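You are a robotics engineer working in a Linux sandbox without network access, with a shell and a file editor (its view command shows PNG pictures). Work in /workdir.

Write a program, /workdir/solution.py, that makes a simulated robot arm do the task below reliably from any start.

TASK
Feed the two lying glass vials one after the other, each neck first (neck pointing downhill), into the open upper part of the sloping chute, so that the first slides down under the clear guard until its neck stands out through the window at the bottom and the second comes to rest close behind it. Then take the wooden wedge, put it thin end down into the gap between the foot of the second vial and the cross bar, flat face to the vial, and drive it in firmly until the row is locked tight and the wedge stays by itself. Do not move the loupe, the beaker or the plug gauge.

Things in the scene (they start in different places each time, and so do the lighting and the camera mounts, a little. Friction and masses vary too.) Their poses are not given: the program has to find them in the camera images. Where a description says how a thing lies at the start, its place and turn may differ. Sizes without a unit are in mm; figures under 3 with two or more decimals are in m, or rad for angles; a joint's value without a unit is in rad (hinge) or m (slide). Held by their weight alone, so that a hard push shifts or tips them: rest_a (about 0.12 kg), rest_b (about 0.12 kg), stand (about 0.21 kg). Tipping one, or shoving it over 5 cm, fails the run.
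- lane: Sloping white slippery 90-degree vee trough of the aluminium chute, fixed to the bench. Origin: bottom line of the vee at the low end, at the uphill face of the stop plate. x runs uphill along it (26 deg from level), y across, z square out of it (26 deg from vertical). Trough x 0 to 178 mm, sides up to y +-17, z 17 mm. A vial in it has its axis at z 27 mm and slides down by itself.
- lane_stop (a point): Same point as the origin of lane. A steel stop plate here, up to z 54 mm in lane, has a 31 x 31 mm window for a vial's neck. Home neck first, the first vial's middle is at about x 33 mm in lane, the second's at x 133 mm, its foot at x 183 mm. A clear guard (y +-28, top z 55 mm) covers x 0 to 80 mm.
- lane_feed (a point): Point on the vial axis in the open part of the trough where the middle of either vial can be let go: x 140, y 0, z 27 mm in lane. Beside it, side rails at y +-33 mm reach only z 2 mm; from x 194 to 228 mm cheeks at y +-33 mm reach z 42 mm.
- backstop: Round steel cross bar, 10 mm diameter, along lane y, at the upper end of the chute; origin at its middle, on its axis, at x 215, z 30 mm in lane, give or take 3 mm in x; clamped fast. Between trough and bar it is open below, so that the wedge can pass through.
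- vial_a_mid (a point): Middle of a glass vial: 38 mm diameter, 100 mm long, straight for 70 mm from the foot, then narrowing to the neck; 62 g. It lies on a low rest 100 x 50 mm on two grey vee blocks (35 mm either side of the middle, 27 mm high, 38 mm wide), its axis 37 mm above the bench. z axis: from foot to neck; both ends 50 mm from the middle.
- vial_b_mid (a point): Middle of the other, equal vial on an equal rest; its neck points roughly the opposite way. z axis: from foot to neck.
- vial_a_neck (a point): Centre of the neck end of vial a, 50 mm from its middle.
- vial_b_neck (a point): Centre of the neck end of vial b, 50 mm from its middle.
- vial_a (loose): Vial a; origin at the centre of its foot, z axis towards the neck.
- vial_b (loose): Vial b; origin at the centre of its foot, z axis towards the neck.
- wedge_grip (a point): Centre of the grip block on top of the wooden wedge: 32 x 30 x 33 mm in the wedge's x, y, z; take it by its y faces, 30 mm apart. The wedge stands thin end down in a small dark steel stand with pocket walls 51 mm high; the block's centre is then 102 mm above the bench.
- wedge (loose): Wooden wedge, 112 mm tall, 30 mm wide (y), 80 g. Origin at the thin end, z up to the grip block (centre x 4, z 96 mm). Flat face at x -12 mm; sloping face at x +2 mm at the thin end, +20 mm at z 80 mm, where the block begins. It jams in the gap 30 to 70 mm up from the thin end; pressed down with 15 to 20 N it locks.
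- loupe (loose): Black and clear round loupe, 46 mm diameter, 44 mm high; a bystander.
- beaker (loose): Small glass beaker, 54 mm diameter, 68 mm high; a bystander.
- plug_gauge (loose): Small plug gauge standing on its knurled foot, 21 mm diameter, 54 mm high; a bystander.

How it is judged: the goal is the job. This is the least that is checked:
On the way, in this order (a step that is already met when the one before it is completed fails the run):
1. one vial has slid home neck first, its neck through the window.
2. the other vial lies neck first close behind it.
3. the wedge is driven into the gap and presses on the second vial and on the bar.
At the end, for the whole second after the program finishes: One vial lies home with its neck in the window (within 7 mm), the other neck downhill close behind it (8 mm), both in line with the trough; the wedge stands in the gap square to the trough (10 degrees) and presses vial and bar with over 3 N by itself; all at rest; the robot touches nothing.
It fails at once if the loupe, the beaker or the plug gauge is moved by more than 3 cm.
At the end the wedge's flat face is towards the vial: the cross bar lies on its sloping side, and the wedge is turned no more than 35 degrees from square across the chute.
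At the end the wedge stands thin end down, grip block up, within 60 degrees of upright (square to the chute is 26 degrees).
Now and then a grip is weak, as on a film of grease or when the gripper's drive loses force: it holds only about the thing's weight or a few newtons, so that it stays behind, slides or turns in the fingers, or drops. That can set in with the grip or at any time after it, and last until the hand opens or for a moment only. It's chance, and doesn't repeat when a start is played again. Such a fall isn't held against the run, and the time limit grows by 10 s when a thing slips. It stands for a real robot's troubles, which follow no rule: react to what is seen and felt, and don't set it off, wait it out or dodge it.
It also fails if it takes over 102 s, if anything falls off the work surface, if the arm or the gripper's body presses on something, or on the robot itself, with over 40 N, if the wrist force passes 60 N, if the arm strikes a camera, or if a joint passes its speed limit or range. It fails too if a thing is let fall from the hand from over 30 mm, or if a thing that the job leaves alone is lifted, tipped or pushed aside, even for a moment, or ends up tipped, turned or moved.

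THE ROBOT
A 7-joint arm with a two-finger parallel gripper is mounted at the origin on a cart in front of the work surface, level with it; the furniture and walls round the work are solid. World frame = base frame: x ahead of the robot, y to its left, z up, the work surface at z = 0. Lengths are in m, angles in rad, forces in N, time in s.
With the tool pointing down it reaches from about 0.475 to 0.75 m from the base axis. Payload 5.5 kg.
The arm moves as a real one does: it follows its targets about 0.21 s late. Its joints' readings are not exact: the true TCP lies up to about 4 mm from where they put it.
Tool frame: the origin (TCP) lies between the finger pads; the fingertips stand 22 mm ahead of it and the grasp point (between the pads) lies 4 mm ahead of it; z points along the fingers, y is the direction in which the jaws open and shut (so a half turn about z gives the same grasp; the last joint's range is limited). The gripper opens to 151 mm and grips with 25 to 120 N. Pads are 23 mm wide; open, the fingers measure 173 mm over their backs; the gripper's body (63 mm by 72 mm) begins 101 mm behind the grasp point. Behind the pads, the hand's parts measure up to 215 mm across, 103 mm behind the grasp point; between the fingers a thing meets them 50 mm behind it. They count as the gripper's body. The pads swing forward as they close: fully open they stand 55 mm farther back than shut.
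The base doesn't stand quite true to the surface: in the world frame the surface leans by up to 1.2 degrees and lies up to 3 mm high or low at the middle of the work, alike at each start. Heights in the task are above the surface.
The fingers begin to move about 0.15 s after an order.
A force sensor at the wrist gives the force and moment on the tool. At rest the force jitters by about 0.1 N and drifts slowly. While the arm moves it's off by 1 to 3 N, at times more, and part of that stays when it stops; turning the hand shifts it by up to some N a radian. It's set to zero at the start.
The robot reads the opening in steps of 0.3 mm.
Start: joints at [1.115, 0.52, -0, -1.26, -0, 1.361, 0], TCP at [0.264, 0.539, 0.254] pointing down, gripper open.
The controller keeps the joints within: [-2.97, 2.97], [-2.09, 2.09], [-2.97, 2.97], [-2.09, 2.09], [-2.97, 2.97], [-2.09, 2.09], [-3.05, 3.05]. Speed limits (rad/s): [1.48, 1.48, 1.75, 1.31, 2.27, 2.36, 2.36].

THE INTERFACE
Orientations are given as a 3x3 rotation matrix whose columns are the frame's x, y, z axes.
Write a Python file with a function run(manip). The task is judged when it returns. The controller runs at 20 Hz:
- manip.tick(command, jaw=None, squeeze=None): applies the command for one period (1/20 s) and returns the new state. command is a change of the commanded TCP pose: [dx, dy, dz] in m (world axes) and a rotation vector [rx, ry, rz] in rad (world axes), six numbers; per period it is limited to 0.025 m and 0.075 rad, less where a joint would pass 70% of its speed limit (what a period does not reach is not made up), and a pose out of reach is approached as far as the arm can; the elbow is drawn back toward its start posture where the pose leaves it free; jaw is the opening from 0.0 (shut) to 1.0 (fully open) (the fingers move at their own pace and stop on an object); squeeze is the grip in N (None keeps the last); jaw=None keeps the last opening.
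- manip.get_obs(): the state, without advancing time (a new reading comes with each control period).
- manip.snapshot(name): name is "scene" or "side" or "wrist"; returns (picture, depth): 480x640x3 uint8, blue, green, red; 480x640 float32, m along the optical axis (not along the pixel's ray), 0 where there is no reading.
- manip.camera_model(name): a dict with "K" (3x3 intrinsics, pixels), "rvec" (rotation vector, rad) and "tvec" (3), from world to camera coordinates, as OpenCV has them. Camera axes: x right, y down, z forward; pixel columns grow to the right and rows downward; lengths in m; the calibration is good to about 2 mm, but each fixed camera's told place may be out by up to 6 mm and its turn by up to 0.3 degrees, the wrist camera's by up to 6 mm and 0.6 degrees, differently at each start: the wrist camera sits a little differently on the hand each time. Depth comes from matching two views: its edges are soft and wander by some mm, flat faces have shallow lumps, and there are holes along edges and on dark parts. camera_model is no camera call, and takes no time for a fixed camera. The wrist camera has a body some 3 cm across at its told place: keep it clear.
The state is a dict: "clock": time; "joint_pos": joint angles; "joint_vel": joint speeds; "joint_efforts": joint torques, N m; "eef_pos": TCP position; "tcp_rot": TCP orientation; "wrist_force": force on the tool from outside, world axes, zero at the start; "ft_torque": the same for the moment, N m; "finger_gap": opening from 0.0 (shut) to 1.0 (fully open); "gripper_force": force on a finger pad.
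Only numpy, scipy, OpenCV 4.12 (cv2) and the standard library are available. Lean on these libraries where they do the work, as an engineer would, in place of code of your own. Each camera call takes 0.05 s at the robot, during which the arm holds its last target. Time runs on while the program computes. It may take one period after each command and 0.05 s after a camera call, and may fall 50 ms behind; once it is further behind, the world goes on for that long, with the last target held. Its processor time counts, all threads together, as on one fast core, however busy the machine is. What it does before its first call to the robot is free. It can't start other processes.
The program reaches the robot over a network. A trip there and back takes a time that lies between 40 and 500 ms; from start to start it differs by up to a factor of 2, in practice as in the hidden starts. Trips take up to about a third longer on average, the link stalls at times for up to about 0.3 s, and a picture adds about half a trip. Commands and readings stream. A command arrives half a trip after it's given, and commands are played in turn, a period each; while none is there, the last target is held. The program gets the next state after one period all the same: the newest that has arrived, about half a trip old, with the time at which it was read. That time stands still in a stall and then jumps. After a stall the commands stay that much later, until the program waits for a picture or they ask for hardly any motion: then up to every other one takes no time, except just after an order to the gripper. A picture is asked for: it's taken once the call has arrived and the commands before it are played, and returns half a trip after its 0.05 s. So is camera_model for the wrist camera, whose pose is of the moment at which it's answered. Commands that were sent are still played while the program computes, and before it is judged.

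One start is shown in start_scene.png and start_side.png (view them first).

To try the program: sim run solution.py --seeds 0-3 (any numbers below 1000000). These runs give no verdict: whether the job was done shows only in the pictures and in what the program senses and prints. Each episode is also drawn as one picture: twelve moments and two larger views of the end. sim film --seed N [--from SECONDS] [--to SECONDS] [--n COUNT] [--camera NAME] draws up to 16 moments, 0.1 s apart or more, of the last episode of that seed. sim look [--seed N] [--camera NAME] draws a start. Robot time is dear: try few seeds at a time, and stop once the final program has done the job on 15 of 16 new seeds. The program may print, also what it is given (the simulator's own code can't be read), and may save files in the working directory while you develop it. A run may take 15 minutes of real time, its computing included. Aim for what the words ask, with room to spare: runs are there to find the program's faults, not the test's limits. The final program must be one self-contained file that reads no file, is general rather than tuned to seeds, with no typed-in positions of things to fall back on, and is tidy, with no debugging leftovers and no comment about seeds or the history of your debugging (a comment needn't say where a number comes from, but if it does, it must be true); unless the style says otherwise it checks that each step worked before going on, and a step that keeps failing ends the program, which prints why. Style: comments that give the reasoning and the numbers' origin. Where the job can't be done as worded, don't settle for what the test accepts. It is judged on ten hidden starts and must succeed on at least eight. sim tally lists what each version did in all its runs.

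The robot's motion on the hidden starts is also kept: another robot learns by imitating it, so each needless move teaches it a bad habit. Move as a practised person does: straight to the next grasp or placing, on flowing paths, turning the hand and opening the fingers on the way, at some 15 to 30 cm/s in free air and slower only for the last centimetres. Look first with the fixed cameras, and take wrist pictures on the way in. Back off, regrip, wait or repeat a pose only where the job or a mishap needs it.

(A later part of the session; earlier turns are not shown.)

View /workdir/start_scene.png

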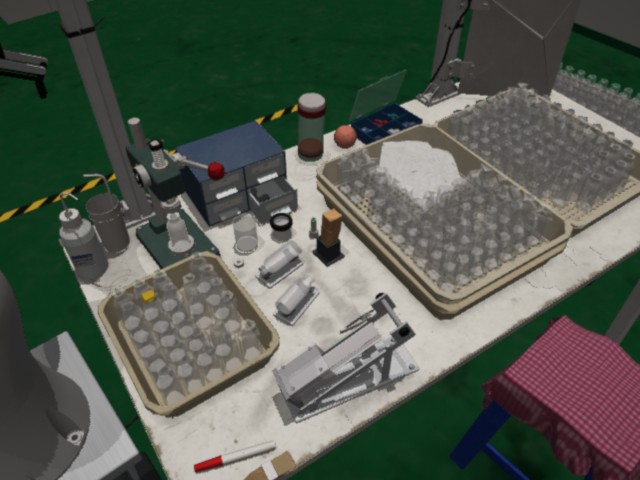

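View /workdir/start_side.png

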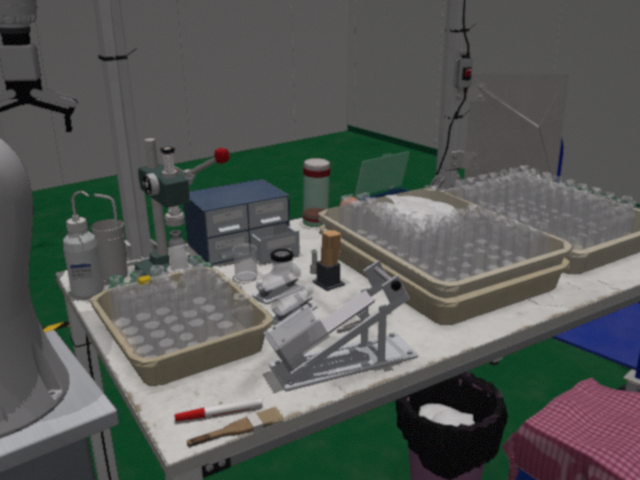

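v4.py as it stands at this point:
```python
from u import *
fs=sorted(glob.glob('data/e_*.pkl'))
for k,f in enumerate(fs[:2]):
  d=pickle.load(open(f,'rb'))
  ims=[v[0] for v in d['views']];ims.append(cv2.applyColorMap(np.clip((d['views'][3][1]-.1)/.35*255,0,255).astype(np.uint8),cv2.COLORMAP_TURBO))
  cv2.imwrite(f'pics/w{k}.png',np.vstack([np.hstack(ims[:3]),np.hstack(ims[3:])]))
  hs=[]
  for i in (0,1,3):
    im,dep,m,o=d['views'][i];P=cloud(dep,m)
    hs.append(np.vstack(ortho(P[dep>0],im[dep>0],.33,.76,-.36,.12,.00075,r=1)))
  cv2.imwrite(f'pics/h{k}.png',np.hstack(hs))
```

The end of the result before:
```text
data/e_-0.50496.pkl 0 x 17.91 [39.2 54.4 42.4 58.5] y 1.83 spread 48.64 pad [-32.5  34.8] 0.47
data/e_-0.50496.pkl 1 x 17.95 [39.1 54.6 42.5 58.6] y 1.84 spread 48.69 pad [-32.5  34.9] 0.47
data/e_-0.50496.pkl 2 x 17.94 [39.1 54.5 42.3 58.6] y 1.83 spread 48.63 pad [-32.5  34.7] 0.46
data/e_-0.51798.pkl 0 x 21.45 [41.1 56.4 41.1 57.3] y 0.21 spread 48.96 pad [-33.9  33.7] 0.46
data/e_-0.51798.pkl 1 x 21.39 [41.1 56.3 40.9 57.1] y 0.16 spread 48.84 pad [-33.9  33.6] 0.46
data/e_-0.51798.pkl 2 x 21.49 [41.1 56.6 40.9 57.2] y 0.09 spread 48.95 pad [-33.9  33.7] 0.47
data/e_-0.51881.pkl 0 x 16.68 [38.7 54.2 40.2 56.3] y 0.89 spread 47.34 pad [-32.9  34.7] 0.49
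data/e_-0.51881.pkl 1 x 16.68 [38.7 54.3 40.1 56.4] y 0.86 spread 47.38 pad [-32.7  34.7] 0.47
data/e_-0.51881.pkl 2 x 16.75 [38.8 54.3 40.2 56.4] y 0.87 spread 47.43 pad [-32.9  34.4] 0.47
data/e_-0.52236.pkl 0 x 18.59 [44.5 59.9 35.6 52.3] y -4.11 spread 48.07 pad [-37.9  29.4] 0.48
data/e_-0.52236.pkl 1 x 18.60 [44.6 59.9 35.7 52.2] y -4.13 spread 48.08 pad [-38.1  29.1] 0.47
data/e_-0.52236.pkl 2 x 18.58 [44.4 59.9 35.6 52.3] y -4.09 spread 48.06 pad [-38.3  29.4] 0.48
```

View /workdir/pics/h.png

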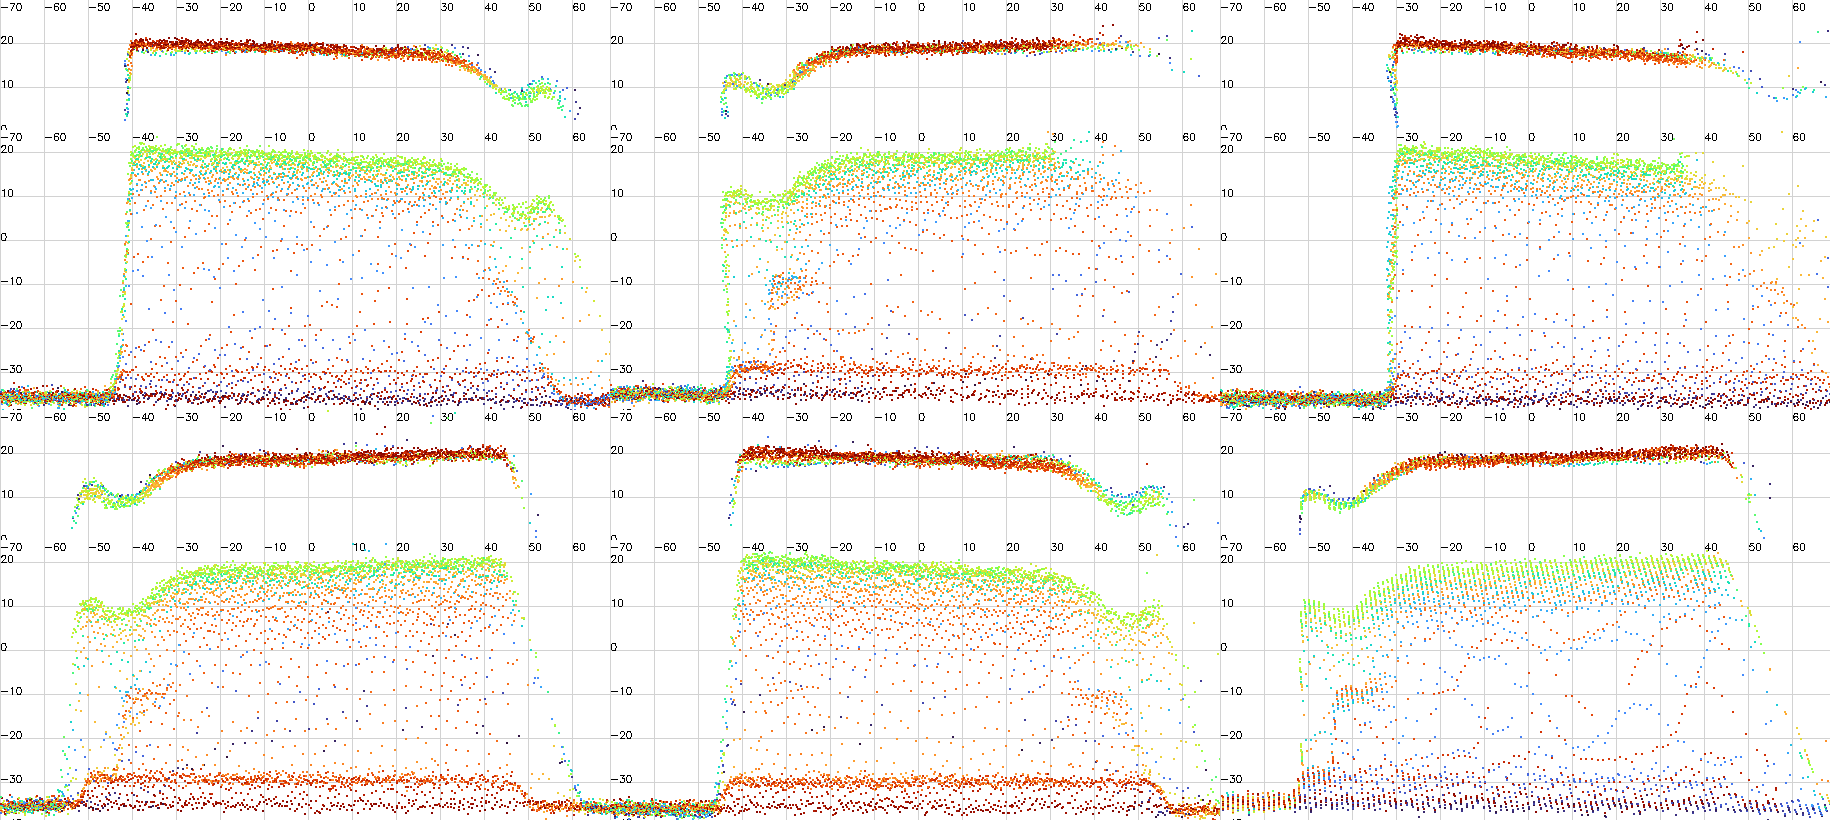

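```bash
cd /workdir; cat > solution.py <<'E'
"""Feed two vials neck first into the sloping chute and lock the row with the wedge.

The scene camera finds the things roughly. One wrist picture on the way in to each grasp and each
placing refines them by fitting their shapes to the depth points; before a placing the same picture
shows how the thing sits in the fingers. The wedge is driven in under force control.
Lengths are in m, angles in rad, forces in N. Sizes are the task's unless marked "measured".
"""
from collections import namedtuple
from itertools import product

import cv2
import numpy as np
from scipy.interpolate import BSpline
from scipy.ndimage import convolve1d
from scipy.optimize import least_squares
from scipy.spatial import cKDTree
from scipy.spatial.transform import Rotation

DT = 0.05
DEG = np.pi / 180
STROKE = 0.151
OPEN = 0.068                # 15 mm of room on each side of a vial
SLOPE = 26 * DEG
LANE_HEIGHT = 0.029         # lane origin above the bench (measured)
VIAL_RADIUS = 0.019
AXIS_Z = 0.027              # vial axis in the lane
FOOT_X = 0.183              # foot of the second vial in the lane
BAR_X, BAR_Z, BAR_RADIUS = 0.215, 0.030, 0.005
WEDGE_TAPER = 18 / 80


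class Mishap(Exception):
    """A step did not work, but a fresh look and another try may mend it."""


class Failure(Exception):
    """The job cannot go on."""


# ---------------------------------------------------------------- geometry

class Pose(namedtuple("Pose", "p R")):
    def __matmul__(self, other):
        return Pose(self.p + self.R @ other.p, self.R @ other.R)

    def inv(self):
        return Pose(-self.p @ self.R, self.R.T)

    def local(self, points):
        return (points - self.p) @ self.R

    def world(self, points):
        return np.asarray(points) @ self.R.T + self.p

    def raised(self, height):
        return Pose(self.p + [0, 0, height], self.R)


def shift(x=0.0, y=0.0, z=0.0):
    return Pose(np.array([x, y, z], float), np.eye(3))


def turn(axis, angle):
    return Pose(np.zeros(3), Rotation.from_euler(axis, angle).as_matrix())


def heading(vector):
    return np.arctan2(vector[1], vector[0])


def angle_between(a, b):
    return np.arccos(np.clip(a @ b, -1, 1))


DOWN = turn("x", np.pi)     # tool pointing down a frame's z, camera on its +x side


# ---------------------------------------------------------------- shapes, as distance functions

def box(points, low, high):
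    excess = np.maximum(low - points, points - high)
    return np.linalg.norm(np.maximum(excess, 0), axis=1) + np.minimum(excess.max(axis=1), 0)


def outline_distance(corners):
    """Signed distance to a plane outline (corners in mm), as a function of two coordinates."""
    start = np.array(corners) / 1000
    edge = np.roll(start, -1, axis=0) - start

    def distance(u, v):
        du, dv = u[:, None] - start[:, 0], v[:, None] - start[:, 1]
        t = np.clip((du * edge[:, 0] + dv * edge[:, 1]) / (edge ** 2).sum(axis=1), 0, 1)
        nearest = np.sqrt(((du - t * edge[:, 0]) ** 2 + (dv - t * edge[:, 1]) ** 2).min(axis=1))
        crossed = ((dv < 0) != (dv < edge[:, 1])) & ((du * edge[:, 1] - dv * edge[:, 0]) * edge[:, 1] < 0)
        return np.where(crossed.sum(axis=1) % 2, -nearest, nearest)
    return distance


# Shoulder and lip are measured. The outline is closed far beyond the axis, where no point can lie.
VIAL_OUTLINE = outline_distance([(50, -30), (50, 19), (-20, 19), (-26, 17), (-35, 10.5), (-40, 10.5),
                                 (-44, 12.3), (-50, 12), (-50, -30)])
WEDGE_OUTLINE = outline_distance([(-12, 0), (2, 0), (20, 80), (20, 112), (-12, 112)])


def vial_shape(q):
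    """Origin at the middle, x from neck to foot: a fed vial has the lane's axes."""
    return VIAL_OUTLINE(q[:, 0], np.hypot(q[:, 1], q[:, 2]))


def wedge_shape(q):
    """The task's wedge frame: a driven wedge has the lane's axes."""
    a, b = WEDGE_OUTLINE(q[:, 0], q[:, 2]), np.abs(q[:, 1]) - 0.015
    return np.hypot(np.maximum(a, 0), np.maximum(b, 0)) + np.minimum(np.maximum(a, b), 0)


def stood_wedge_shape(q):
    """The wedge with its stand's pocket (measured), whose offset from the block shows the flat side."""
    return np.minimum(wedge_shape(q), box(q, (-0.020, -0.0215, 0), (0.017, 0.0215, 0.045)))


def lane_shape(q):
    """Trough, guard, rails, cheeks and bar; plate thicknesses are measured."""
    x, y, z = q[:, 0], np.abs(q[:, 1]), q[:, 2]
    q = np.column_stack([x, y, z])
    up_side = np.clip((y + z) / 2, 0, 0.017)
    trough = np.sqrt((x - np.clip(x, 0, 0.178)) ** 2 + (y - up_side) ** 2 + (z - up_side) ** 2)
    # The bar is drawn out over its +-3 mm of play so that it does not pull the fit along x.
    bar = np.sqrt(np.maximum(np.abs(x - BAR_X) - 0.003, 0) ** 2 + np.maximum(y - 0.033, 0) ** 2
                  + (z - BAR_Z) ** 2) - BAR_RADIUS
    return np.min([trough, bar,
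                   box(q, (-0.003, -0.027, 0.052), (0.080, 0.027, 0.055)),
                   box(q, (-0.003, 0.025, 0.012), (0.080, 0.027, 0.055)),
                   box(q, (0, 0.0315, -0.010), (0.228, 0.0345, 0.002)),
                   box(q, (0.194, 0.0315, -0.010), (0.228, 0.0345, 0.042))], axis=0)


Model = namedtuple("Model", "shape low high")
VIAL = Model(vial_shape, (-0.050, -0.019, -0.019), (0.050, 0.019, 0.019))
WEDGE = Model(wedge_shape, (-0.012, -0.015, 0), (0.020, 0.015, 0.112))
STOOD_WEDGE = Model(stood_wedge_shape, (-0.020, -0.022, 0.012), (0.020, 0.022, 0.112))
LANE = Model(lane_shape, (-0.003, -0.035, -0.004), (0.228, 0.035, 0.055))
Fit = namedtuple("Fit", "pose count share")


def near(model, pose, points, margin):
    q = pose.local(points)
    return ((q > np.subtract(model.low, margin)) & (q < np.add(model.high, margin))).all(axis=1)


def thin(points, count):
    return points[np.linspace(0, len(points) - 1, count).astype(int)] if len(points) > count else points


def fit(model, guess, points, slack, scales=(0.006, 0.0015)):
    """Fit a shape to depth points, coarse to fine.

    slack is how far the guess may be out: mm along and degrees about its axes. Returns the pose, the
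    number of points on the shape, and their share of the points in its bounding box.
    """
    slack = np.array(slack) * ([0.001] * 3 + [DEG] * 3)
    points = points[near(model, guess, points, 0.03)]
    centre = np.add(model.low, model.high) / 2

    def moved(x):
        R = Rotation.from_rotvec(x[3:] * slack[3:]).as_matrix()
        return guess @ Pose(x[:3] * slack[:3] + centre - R @ centre, R)

    def residuals(x, sample, scale):
        d = model.shape(moved(x).local(sample)) / scale
        return np.r_[d / np.sqrt(1 + d * d), x]         # saturates, so that clutter does not pull

    x = np.zeros(6)
    for scale in scales:
        sample = thin(points[near(model, moved(x), points, 2 * scale)], 500)
        if len(sample) < 20:
            return Fit(guess, 0, 0.0)
        x = least_squares(residuals, x, args=(sample, scale), max_nfev=10, ftol=2e-3).x
    pose = moved(x)
    inside = points[near(model, pose, points, 0.003)]
    count = int((np.abs(model.shape(pose.local(inside))) < 1.5 * scales[-1]).sum())
    return Fit(pose, count, count / max(len(inside), 1))


# ---------------------------------------------------------------- pictures

def depth_points(depth, K):
    """Camera-frame points, without those that smear across depth edges."""
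    kernel = np.ones((3, 3), np.uint8)
    span = cv2.dilate(depth, kernel) - cv2.erode(np.where(depth > 0, depth, np.float32(9)), kernel)
    # Three pixels on a face seen at 77 degrees span nine pixel widths in depth.
    v, u = np.nonzero((depth > 0) & (depth < 1.6) & (span < 9 * depth / K[0, 0]))
    z = depth[v, u]
    return np.column_stack([(u - K[0, 2]) / K[0, 0] * z, (v - K[1, 2]) / K[1, 1] * z, z]), (v, u)


def camera_pose(model):
    R = Rotation.from_rotvec(np.ravel(model["rvec"])).as_matrix()
    return Pose(np.ravel(model["tvec"]), R).inv()


def wooden(picture):
    hue, saturation, value = cv2.split(cv2.cvtColor(picture, cv2.COLOR_BGR2HSV))
    return (hue > 6) & (hue < 22) & (saturation > 70) & (value > 35)


def in_reach(points):
    radius = np.hypot(points[:, 0], points[:, 1])
    return (radius > 0.25) & (radius < 0.82) & (points[:, 0] > 0.1)


def bench_plane(points):
    """Coefficients of z = a x + b y + c."""
    flat = thin(points[in_reach(points) & (np.abs(points[:, 2]) < 0.02)], 1500)
    rows = np.column_stack([flat[:, :2], np.ones(len(flat))])
    return least_squares(lambda c: rows @ c - flat[:, 2], [0, 0, np.median(flat[:, 2])],
                         jac=lambda c: rows, loss="cauchy", f_scale=0.002).x


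def levelled(points, plane):
    return points - np.outer(points[:, :2] @ plane[:2] + plane[2], [0, 0, 1])


def camera_seat_error(points):
    """How far the wrist camera's points are shifted in the tool frame, from the fingers at OPEN.

    The two outer finger links are flat strips in a vee. Measured: their faces lie at x = 20 mm, and
    their middles at y = +-48.3 mm at z = -75 mm, spreading by 0.46 mm per mm.
    """
    x, y, z = points.T
    links = points[(z > -0.095) & (z < -0.060) & (x > 0.012) & (x < 0.030) & (np.abs(y) < 0.08)]
    if len(links) < 300:
        raise Failure("the wrist camera does not see the fingers")
    face = np.percentile(links[:, 0], 60)
    links = links[np.abs(links[:, 0] - face) < 0.0015]
    middles = []
    for side in (-1, 1):
        strip = links[side * links[:, 1] > 0.025]
        middles.append(np.percentile(side * strip[:, 1] - 0.46 * (strip[:, 2] + 0.075), [3, 97]).mean())
    return np.array([np.median(links[:, 0]) - 0.020, (middles[1] - middles[0]) / 2,
                     (0.0483 - np.mean(middles)) / 0.46])


# ---------------------------------------------------------------- rough search on a height map

class HeightMap:
    CELL = 0.003
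    CORNER = np.array([-0.2, -1.1])     # leaves room for any template round a point in reach

    def __init__(self, points):
        points = points[in_reach(points) & (points[:, 2] > -0.01) & (points[:, 2] < 0.18)]
        self.height = np.full((440, 740), -1.0)
        np.maximum.at(self.height, tuple(self.cells(points[:, :2]).T), points[:, 2])

    def cells(self, xy):
        return np.round((xy - self.CORNER) / self.CELL).astype(int)

    def search(self, template, count):
        """Best separate placings of a template, as level poses on the bench with their scores.

        A template is (top, clear): points on the thing's top, the first of which anchors the search,
        and points round it that nothing may reach up to. Unseen cells count neither way.
        """
        top, clear = template
        anchors = np.argwhere(np.abs(self.height - top[0, 2]) < 0.005)
        anchors = anchors[anchors.sum(axis=1) % 2 == 0]
        if not len(anchors):
            return []
        marks = np.vstack([top, clear])
        on_top = np.arange(len(marks)) < len(top)
        low = np.where(on_top, marks[:, 2] - 0.007, -0.5)
        high = np.where(on_top, marks[:, 2] + 0.007, marks[:, 2])
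        yaws = np.arange(-180, 180, 6) * DEG
        stride = [self.height.shape[1], 1]
        scores = []
        for yaw in yaws:
            offsets = np.round(turn("z", yaw).world(marks - top[0])[:, :2] / self.CELL).astype(int)
            seen = self.height.take((anchors @ stride)[:, None] + offsets @ stride)
            scores.append((2 * ((seen > low) & (seen < high)).sum(axis=1) - (seen > -0.5).sum(axis=1)))
        scores = np.array(scores) / len(marks)
        best, places, found = scores.max(axis=0), anchors * self.CELL + self.CORNER, []
        while len(found) < count and best.max() > 0:
            i = best.argmax()
            pose = shift(*places[i]) @ turn("z", yaws[scores[:, i].argmax()]) @ shift(*-top[0, :2])
            found.append((pose, best[i]))
            best[np.linalg.norm(places - places[i], axis=1) < 0.04] = 0
        return found


def grid(xs, ys, zs):
    """All combinations of the given millimetres, as points."""
    return np.array(list(product(xs, ys, zs)), float) / 1000


def vial_template(axis_height):
    top = np.vstack([grid([0, -20, -10, 10, 20, 30, 40], [0], [19]), grid(range(-20, 41, 10), [-10, 10], [16]),
                     grid([-42], [0], [11])])
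    clear = np.vstack([grid(range(-40, 41, 20), [-31, 31], [-5]), grid([-62, 62], [-10, 0, 10], [-5])])
    return top + [0, 0, axis_height], clear + [0, 0, axis_height]


LANE_ON_BENCH = shift(z=LANE_HEIGHT) @ turn("y", -SLOPE)
LANE_TEMPLATE = (LANE_ON_BENCH.world(np.vstack([grid([40, 8, 24, 56, 72], [0, -20, 20], [55]),
                                                grid(range(100, 171, 14), [-10, 10], [11]),
                                                grid([215], range(-24, 25, 12), [34])])),
                 LANE_ON_BENCH.world(grid([20, 60, 100, 140], [-48, 48], [0])))
WEDGE_ON_BENCH = shift(z=0.006)
WEDGE_TEMPLATE = (grid([4, -7, 15], [0, -10, 10], [117]),
                  np.vstack([grid([-24, 32], [-14, 0, 14], [80]), grid([-10, 4, 18], [-27, 27], [80])]))
ROUGH = (0.008, 0.003)      # fitting scales for the fixed camera, whose depth scatters by 1.5 mm (measured)


def find_lane(heights, points):
    for pose, _ in heights.search(LANE_TEMPLATE, 1):
        found = fit(LANE, pose @ LANE_ON_BENCH, points, (8, 8, 4, 0.3, 0.3, 5), ROUGH)
        if found.count > 400 and found.share > 0.6:
            return found.pose
    raise Failure("the chute is not to be seen")


def fit_vial(guess, points, scales=(0.006, 0.0015)):
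    """Try the neck at either end; points below the axis belong to the rest or the bench."""
    points = points[near(VIAL, guess, points, 0.03)]
    points = points[guess.local(points)[:, 2] > -0.006]
    return max((fit(VIAL, guess @ turn("z", flip), points, (15, 10, 8, 0.1, 3, 10), scales)
                for flip in (0, np.pi)), key=lambda found: found.count)


def find_vials(heights, points, axis_heights):
    """Vials whose axes lie at about the given heights, the most convincing first."""
    found = []
    for axis_height in axis_heights:
        for pose, score in heights.search(vial_template(axis_height), 3):
            if score > 0.3:
                vial = fit_vial(pose.raised(axis_height), points, ROUGH)
                if vial.count > 200 and vial.share > 0.75:
                    found.append((score * vial.share, vial.pose))
    vials = []
    for _, pose in sorted(found, key=lambda entry: -entry[0]):
        if all(np.linalg.norm(pose.p - other.p) > 0.035 for other in vials):
            vials.append(pose)
    return vials


def find_stood_wedge(heights, points, wood):
    """The block is almost square, so all four turns are fitted and the stand tells them apart."""
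    for pose, _ in heights.search(WEDGE_TEMPLATE, 3):
        pose = pose @ WEDGE_ON_BENCH
        if near(WEDGE, pose, wood, 0.005).sum() > 100:
            turns = [pose @ shift(x=0.004) @ turn("z", k * np.pi / 2) @ shift(x=-0.006) for k in range(4)]
            return max((fit(STOOD_WEDGE, guess, points, (8, 8, 4, 0.5, 2, 15), (0.006, 0.002))
                        for guess in turns), key=lambda found: found.count).pose
    return None
E
cat > t1.py <<'E'
from solution import *
import solution as S, pickle,glob,time
def show(n,p): print('  ',n,(p.p*1e3).round(1),Rotation.from_matrix(p.R).as_euler('ZYX',degrees=True).round(1))
of=S.fit
def lf(*a,**k):
    t=time.process_time();r=of(*a,**k)
    if V: print('      fit',a[0].shape.__name__,r.count,round(r.share,2),(r.pose.p*1e3).round(0),round(heading(r.pose.R[:,0])/DEG),'%.0fms'%(1e3*(time.process_time()-t)))
    return r
S.fit=lf
for i,f in enumerate(sorted(glob.glob('data/e_*.pkl'))+sorted(glob.glob('data/s[45]*.pkl'))):
    V=i<2
    d=pickle.load(open(f,'rb'));t=time.process_time();print(f)
    im,dep=d['scene'];m=d['scene_m'];P,px=depth_points(dep,m['K']);P=camera_pose(m).world(P);P=levelled(P,bench_plane(P));w=wooden(im)[px]
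    k=in_reach(P)&(P[:,2]>-.01);P=P[k];w=w[k]
    H=HeightMap(P);print([round(s,2) for _,s in H.search(LANE_TEMPLATE,3)],[round(s,2) for _,s in H.search(vial_template(.037),4)],[round(s,2) for _,s in H.search(WEDGE_TEMPLATE,3)]);t=time.process_time()
    lane=find_lane(H,P);show('lane',lane);vs=find_vials(H,P,[.037]);[show('vial',v) for v in vs];we=find_stood_wedge(H,P,P[w]);show('wedge',we);print(time.process_time()-t)
    if 'views' in d:
      V=True
      for j in (0,1,2,3):
        im,dep,m,o=d['views'][j];P,px=depth_points(dep,m['K']);tool=Pose(o['eef_pos'],o['tcp_rot']);T=(tool.inv()@camera_pose(m)).world(P)
        if j==0: e=camera_seat_error(T);print(e*1e3)
        T-=e;P=tool.world(T[T[:,2]>.025])
        if j<2:
            V=i<1
            for v in vs: show('v',fit_vial(v,P).pose)
        V=True
        if j in(0,2): show('w',S.fit(STOOD_WEDGE,we,P,(8,8,5,.5,2,8)).pose)
        if j in(0,3): show('l',S.fit(LANE,lane,P,(8,8,6,.5,.5,2)).pose)
E
OMP_NUM_THREADS=1 OPENBLAS_NUM_THREADS=1 python3 t1.py
```

```text
data/e_-0.50496.pkl
[np.float64(0.78), np.float64(0.18), np.float64(0.18)] [np.float64(0.79), np.float64(0.58), np.float64(0.42), np.float64(0.39)] [np.float64(0.81), np.float64(0.52), np.float64(0.33)]
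      fit lane_shape 3168 0.94 [ 410. -276.   28.] -17 81ms
   lane [ 410.5 -275.8   27.8] [-17.2 -25.7  -0.3]
      fit vial_shape 671 0.99 [ 562. -110.   35.] 9 35ms
      fit vial_shape 608 0.96 [ 572. -108.   36.] -173 61ms
      fit vial_shape 543 0.98 [547. -15.  34.] 162 21ms
      fit vial_shape 506 0.97 [528. -10.  34.] -18 61ms
      fit vial_shape 280 0.68 [560. 145.  43.] -95 36ms
      fit vial_shape 263 0.64 [558. 127.  45.] 89 30ms
   vial [ 561.9 -109.5   35.3] [ 8.9 -3.6 -0.3]
   vial [546.6 -15.5  33.6] [ 1.619e+02 -1.200e+00 -1.000e-01]
      fit stood_wedge_shape 607 0.89 [680. -15.   5.] -173 50ms
      fit stood_wedge_shape 635 0.94 [687. -20.   5.] -78 46ms
      fit stood_wedge_shape 655 0.96 [685. -15.   5.] 9 38ms
      fit stood_wedge_shape 658 0.96 [687. -16.   5.] 99 59ms
   wedge [686.5 -15.6   5.1] [99.4 -1.4  0.5]
0.587168841
[-2.05929965  1.8871643  -1.10267876]
      fit vial_shape 2220 1.0 [ 563. -109.   34.] 8 18ms
      fit vial_shape 1608 0.72 [ 565. -109.   35.] -171 30ms
   v [ 563.1 -109.3   34.2] [ 8.3 -2.9 -0.2]
      fit vial_shape 1874 1.0 [548. -14.  34.] 162 20ms
      fit vial_shape 1556 0.85 [540. -12.  34.] -17 32ms
   v [548.1 -14.3  34.1] [ 1.624e+02 -2.100e+00 -1.000e-01]
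      fit stood_wedge_shape 2209 0.96 [689. -14.   5.] 99 63ms
   w [688.8 -13.8   5.2] [99.5 -1.   1.5]
      fit lane_shape 10568 0.94 [ 418. -276.   27.] -16 73ms
   l [ 417.6 -276.4   26.7] [-16.5 -26.2  -0.3]
      fit vial_shape 3052 1.0 [ 564. -110.   34.] 9 51ms
      fit vial_shape 2181 0.71 [ 567. -109.   35.] -170 55ms
   v [ 563.9 -109.6   34. ] [ 8.7 -3.  -0.3]
      fit vial_shape 3078 1.0 [549. -14.  34.] 162 43ms
      fit vial_shape 2482 0.87 [534. -10.  34.] -18 114ms
   v [548.7 -14.4  33.7] [ 1.617e+02 -2.100e+00 -1.000e-01]
      fit stood_wedge_shape 1257 0.97 [692. -18.   5.] 103 100ms
   w [691.8 -18.4   4.8] [102.6  -1.6   0.8]
      fit lane_shape 3353 0.92 [ 413. -277.   28.] -16 96ms
   l [ 413.4 -276.8   27.6] [-16.5 -26.1  -0.5]
data/e_-0.51798.pkl
[np.float64(0.75), np.float64(0.18), np.float64(0.18)] [np.float64(0.82), np.float64(0.74), np.float64(0.55), np.float64(0.42)] [np.float64(0.62), np.float64(0.52), np.float64(0.48)]
      fit lane_shape 3129 0.95 [ 382. -275.   27.] -8 49ms
   lane [ 381.7 -275.2   27.4] [ -7.9 -25.7   0.8]
      fit vial_shape 605 0.99 [ 532. -131.   35.] 17 23ms
      fit vial_shape 554 0.9 [ 535. -129.   36.] -172 27ms
      fit vial_shape 571 0.99 [542. -21.  35.] -156 21ms
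      fit vial_shape 525 0.91 [542. -21.  36.] 28 26ms
      fit vial_shape 521 0.98 [ 548. -126.   35.] -164 57ms
      fit vial_shape 530 0.97 [ 547. -126.   36.] 21 64ms
   vial [ 531.7 -130.8   34.6] [17.  -2.  -0.1]
   vial [541.5 -20.5  35.5] [-1.558e+02 -1.700e+00  1.000e-01]
      fit stood_wedge_shape 689 0.96 [681. -76.   4.] -1 54ms
      fit stood_wedge_shape 667 0.92 [684. -77.   5.] 89 46ms
      fit stood_wedge_shape 661 0.92 [676. -75.   4.] 180 44ms
      fit stood_wedge_shape 667 0.93 [683. -82.   4.] -89 40ms
   wedge [681.4 -75.9   4.1] [-0.7  0.9  0.7]
0.5088053490000002
[ 1.61636593  0.41303142 -1.64440936]
   v [ 527.4 -133.6   34.1] [16.1 -4.  -0. ]
   v [539.5 -21.8  34.2] [-1.575e+02 -2.100e+00  1.000e-01]
      fit stood_wedge_shape 1596 0.96 [680. -81.   6.] 2 53ms
   w [680.4 -81.5   5.5] [2.2 1.9 0.6]
      fit lane_shape 9804 0.94 [ 384. -277.   27.] -8 55ms
   l [ 384.4 -277.1   27.4] [ -7.5 -26.   -0. ]
   v [ 528.2 -133.7   34.1] [16.3 -3.8 -0.1]
   v [540.8 -21.4  33.9] [-1.573e+02 -2.000e+00  1.000e-01]
      fit stood_wedge_shape 1227 0.99 [682. -77.   5.] -1 44ms
   w [682.4 -76.8   5.4] [-0.6  2.5  0.5]
      fit lane_shape 2392 0.88 [ 382. -278.   28.] -8 46ms
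   l [ 382.1 -277.6   28.2] [ -7.7 -26.    0.1]
data/e_-0.51881.pkl
[np.float64(0.72), np.float64(0.22), np.float64(0.2)] [np.float64(0.74), np.float64(0.71), np.float64(0.45), np.float64(0.42)] [np.float64(0.62), np.float64(0.43), np.float64(0.38)]
   lane [ 388.  -270.2   28.2] [-15.3 -25.7  -1.1]
   vial [565.6  18.   34.8] [18.3 -2.5 -0. ]
   vial [ 551.7 -112.5   33.8] [174.6  -3.9   0.2]
   wedge [666.3 -43.2   5. ] [12.1  2.5  0.4]
0.43323512799999975
[-3.28524061  0.97393775  1.82447514]
   v [563.7   6.9  32.8] [16.6 -3.1  0.1]
   v [ 553.8 -122.1   33.8] [ 1.752e+02 -2.600e+00  1.000e-01]
      fit stood_wedge_shape 1484 0.96 [669. -53.   5.] 12 52ms
   w [669.1 -52.6   4.6] [12.1  2.   0.2]
      fit lane_shape 10072 0.93 [ 393. -280.   29.] -14 68ms
   l [ 393.1 -280.    28.9] [-14.5 -26.2  -1.6]
   v [564.    8.   33.1] [16.9 -3.   0.1]
   v [ 554.  -121.6   34.1] [174.4  -2.6   0.2]
      fit stood_wedge_shape 1128 0.99 [668. -51.   5.] 12 49ms
   w [668.3 -51.5   5.2] [12.2  3.8 -0. ]
      fit lane_shape 2188 0.89 [ 390. -278.   27.] -16 65ms
   l [ 389.5 -278.4   26.9] [-15.9 -26.3  -0.8]
data/e_-0.52236.pkl
[np.float64(0.8), np.float64(0.25), np.float64(0.18)] [np.float64(0.74), np.float64(0.71), np.float64(0.42), np.float64(0.42)] [np.float64(0.67), np.float64(0.48), np.float64(0.33)]
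   lane [ 383.7 -279.    29. ] [ -1.3 -25.8   0.5]
   vial [560.5 -89.8  34. ] [-168.1   -3.     0. ]
   vial [548.8   5.2  36. ] [ 9.4 -2.6 -0.2]
   wedge [679.8   0.9   4. ] [-6.2  2.3  0.7]
0.4919979620000001
[-1.37536403 -3.90636202  0.09056199]
   v [559.1 -92.1  33. ] [-165.    -3.    -0.2]
   v [547.3   3.8  33.5] [11.8 -2.3 -0.3]
      fit stood_wedge_shape 2571 0.97 [679.   1.   4.] -7 43ms
   w [678.7   0.7   4.1] [-6.9  1.5  0.3]
      fit lane_shape 8834 0.93 [ 384. -281.   28.] 0 67ms
   l [ 384.  -281.3   27.5] [ -0.4 -25.8  -0.6]
   v [559.8 -91.7  33.1] [-164.9   -2.9   -0.2]
   v [547.5   3.7  33.3] [12.2 -2.7 -0.3]
      fit stood_wedge_shape 1277 0.95 [679.  -1.   4.] -6 57ms
   w [679.1  -1.5   4.3] [-5.5  2.9  1. ]
      fit lane_shape 2493 0.89 [ 383. -281.   28.] -1 48ms
   l [ 383.4 -280.6   28.3] [ -1.3 -26.1   0.2]
data/s4_904.pkl
[np.float64(0.8), np.float64(0.18), np.float64(0.18)] [np.float64(0.68), np.float64(0.63), np.float64(0.5), np.float64(0.47)] [np.float64(0.76), np.float64(0.38), np.float64(0.33)]
   lane [ 450.5 -256.6   27.4] [-11.9 -25.7  -0.1]
   vial [ 551.9 -112.8   34.7] [-3.1 -4.9 -0.6]
   vial [542.  -20.2  34.2] [ 1.695e+02 -8.000e-01  1.000e-01]
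   wedge [678.5 -97.    2.5] [83.7 -0.1  0.8]
0.5390586470000001
data/s5_901.pkl
[np.float64(0.78), np.float64(0.25), np.float64(0.22)] [np.float64(0.82), np.float64(0.74), np.float64(0.55), np.float64(0.34)] [np.float64(0.71), np.float64(0.52), np.float64(0.43)]
   lane [ 410.6 -255.4   27.4] [-15.6 -25.9  -1. ]
   vial [546.8 -87.   35.5] [25.7 -1.4 -0.1]
   vial [537.1   7.9  36.2] [-1.575e+02  4.000e-01 -1.000e-01]
   wedge [678.1 -95.8   3.8] [-5.7  1.8 -0.1]
0.4598473459999992
```

```bash
cd /workdir; cat > t2.py <<'E'
from solution import *
import solution as S, pickle,glob,time
def boxm(l,h): return Model(lambda q:box(q,l,h),l,h)
BLOCK=boxm((-.016,-.0155,.05),(.016,.0155,.118));POCKET=boxm((-.02,-.02,0),(.02,.02,.051))
for i,f in enumerate(sorted(glob.glob('data/s*.pkl'))):
  d=pickle.load(open(f,'rb'))
  for cam in('scene','side'):
    im,dep=d[cam];m=d[cam+'_m'];P,px=depth_points(dep,m['K']);P=camera_pose(m).world(P);P=levelled(P,bench_plane(P));w=wooden(im)[px]
    k=in_reach(P)&(P[:,2]>-.01);P=P[k];w=w[k]
    H=HeightMap(P);pose=H.search(WEDGE_TEMPLATE,1)[0][0]@shift(x=.004)
    b=fit(BLOCK,pose,P[(P[:,2]>.085)&w],(8,8,4,.5,.5,15),(.006,.002))
    s=fit(POCKET,b.pose,P[(P[:,2]>.012)&(P[:,2]<.055)&~w],(12,12,.5,.1,.1,3),(.006,.002))
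    print(f,cam,b.count,s.count,round(s.share,2),round(heading(b.pose.R[:,0])/DEG),round(heading(s.pose.R[:,0])/DEG),((s.pose.p-b.pose.p)*1e3).round(1))
E
OMP_NUM_THREADS=1 OPENBLAS_NUM_THREADS=1 python3 t2.py
```

```text
data/s0_864.pkl scene 201 277 1.0 178 175 [-6.5  0.8  0. ]
data/s0_864.pkl side 146 224 0.92 -9 -9 [-9.8 -1.5  0.1]
data/s1_869.pkl scene 243 263 0.99 -5 0 [-5.4 -0.1 -0. ]
data/s1_869.pkl side 167 258 0.94 -93 -91 [-4.5 -5.6  0.1]
data/s2_866.pkl scene 208 271 0.97 -175 -169 [-8.3 -1.8 -0.6]
data/s2_866.pkl side 169 327 0.92 -86 -80 [-8.7 -3.7  0. ]
data/s3_865.pkl scene 233 266 0.99 -173 -171 [-3.8 -2.2 -0.4]
data/s3_865.pkl side 143 273 0.92 2 8 [-8.5 -2.4 -0. ]
data/s4_904.pkl scene 259 217 1.0 -8 -5 [-4.2 -2.4  0.4]
data/s4_904.pkl side 0 157 0.6 -132 -126 [-9.6 -9.6  0. ]
data/s5_901.pkl scene 236 288 0.98 -4 -6 [-6.2 -1.8  0.3]
data/s5_901.pkl side 192 298 0.93 -98 -96 [-3.5 -5.3 -0.2]
```

```bash
cd /workdir; cat > t2.py <<'E'
from solution import *
import solution as S, pickle,glob,time
def boxm(l,h): return Model(lambda q:box(q,l,h),l,h)
BLOCK=boxm((-.016,-.015,.085),(.016,.015,.118))
POCKET=Model(lambda q:np.minimum(box(q,(-.0185,-.021,0),(.0185,.021,.051)),box(q,(-.025,-.027,-.01),(.025,.027,.006))),(-.025,-.027,0),(.025,.027,.051))
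def go(P,im,px,pose,tag,sc):
    w=wooden(im)[px];V=im.max(2)[px];dark=V<.35*np.median(V[abs(P[:,2])<.004])
    b=fit(BLOCK,pose,P[(P[:,2]>.085)&w],(8,8,4,.5,.5,15),sc)
    s=fit(POCKET,b.pose,P[dark&(P[:,2]<.06)],(12,12,1,.1,.1,3),sc)
    print(f,tag,b.count,s.count,round(s.share,2),round(heading(b.pose.R[:,0])/DEG,1),round(heading(s.pose.R[:,0])/DEG,1),((s.pose.p-b.pose.p)*1e3).round(1));return b.pose
for i,f in enumerate(sorted(glob.glob('data/e*.pkl')+glob.glob('data/s[45]*.pkl'))):
    d=pickle.load(open(f,'rb'));cam='scene'
    im,dep=d[cam];m=d[cam+'_m'];P,px=depth_points(dep,m['K']);P=camera_pose(m).world(P);P=levelled(P,bench_plane(P))
    H=HeightMap(P);pose=H.search(WEDGE_TEMPLATE,1)[0][0]@shift(x=.004)
    pose=go(P,im,px,pose,cam,(.006,.002))
    for j,(im,dep,m,o) in enumerate(d.get('views',[])[:3]):
        P,px=depth_points(dep,m['K']);P=camera_pose(m).world(P);P=levelled(P,bench_plane(P));go(P,im,px,pose,j,(.006,.0015))
E
OMP_NUM_THREADS=1 OPENBLAS_NUM_THREADS=1 python3 t2.py
```

```text
data/e_-0.50496.pkl scene 233 359 0.96 -172.7 -170.7 [-5.3 -0.9 -1. ]
data/e_-0.50496.pkl 0 1675 515 0.93 -167.8 -168.1 [-6.4 -2.   0.3]
data/e_-0.50496.pkl 1 3086 600 0.96 -167.9 -167.7 [-6.3 -3.1  0.3]
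data/e_-0.50496.pkl 2 1189 270 0.91 -166.5 -166.8 [-2.7 -2.1  0.3]
data/e_-0.51798.pkl scene 244 412 0.92 -4.5 -0.1 [-6.8  1.4  0.6]
data/e_-0.51798.pkl 0 1420 34 0.81 1.3 1.0 [-7.1  3.6  0.4]
data/e_-0.51798.pkl 1 2782 133 0.99 -7.8 -2.1 [-5.4 -0.3  0.4]
data/e_-0.51798.pkl 2 1195 553 0.99 -1.4 1.3 [-4.8 -1.6  0.8]
data/e_-0.51881.pkl scene 209 412 0.94 -174.5 -168.9 [-9.7 -0.9 -0.9]
data/e_-0.51881.pkl 0 1297 447 0.89 -167.1 -167.4 [-5.1 -3.5  0.1]
data/e_-0.51881.pkl 1 2420 482 0.98 -167.5 -167.4 [-4.6 -4.6 -0.1]
data/e_-0.51881.pkl 2 1102 192 0.98 -167.9 -168.0 [-5.1 -4.2 -0. ]
data/e_-0.52236.pkl scene 201 410 0.94 178.4 174.4 [-7.8  2.5  0.1]
data/e_-0.52236.pkl 0 1752 468 0.96 172.3 173.9 [-5.9  0.9  0.3]
data/e_-0.52236.pkl 1 3222 360 0.96 173.2 172.8 [-5.6  1.3  0.3]
data/e_-0.52236.pkl 2 1207 0 0.0 174.8 174.8 [0. 0. 0.]
data/s4_904.pkl scene 257 405 0.97 -8.6 -4.8 [-5.6 -0.6  1.6]
data/s5_901.pkl scene 236 363 0.97 -4.3 -6.8 [-7.7 -0.2  0.7]
```

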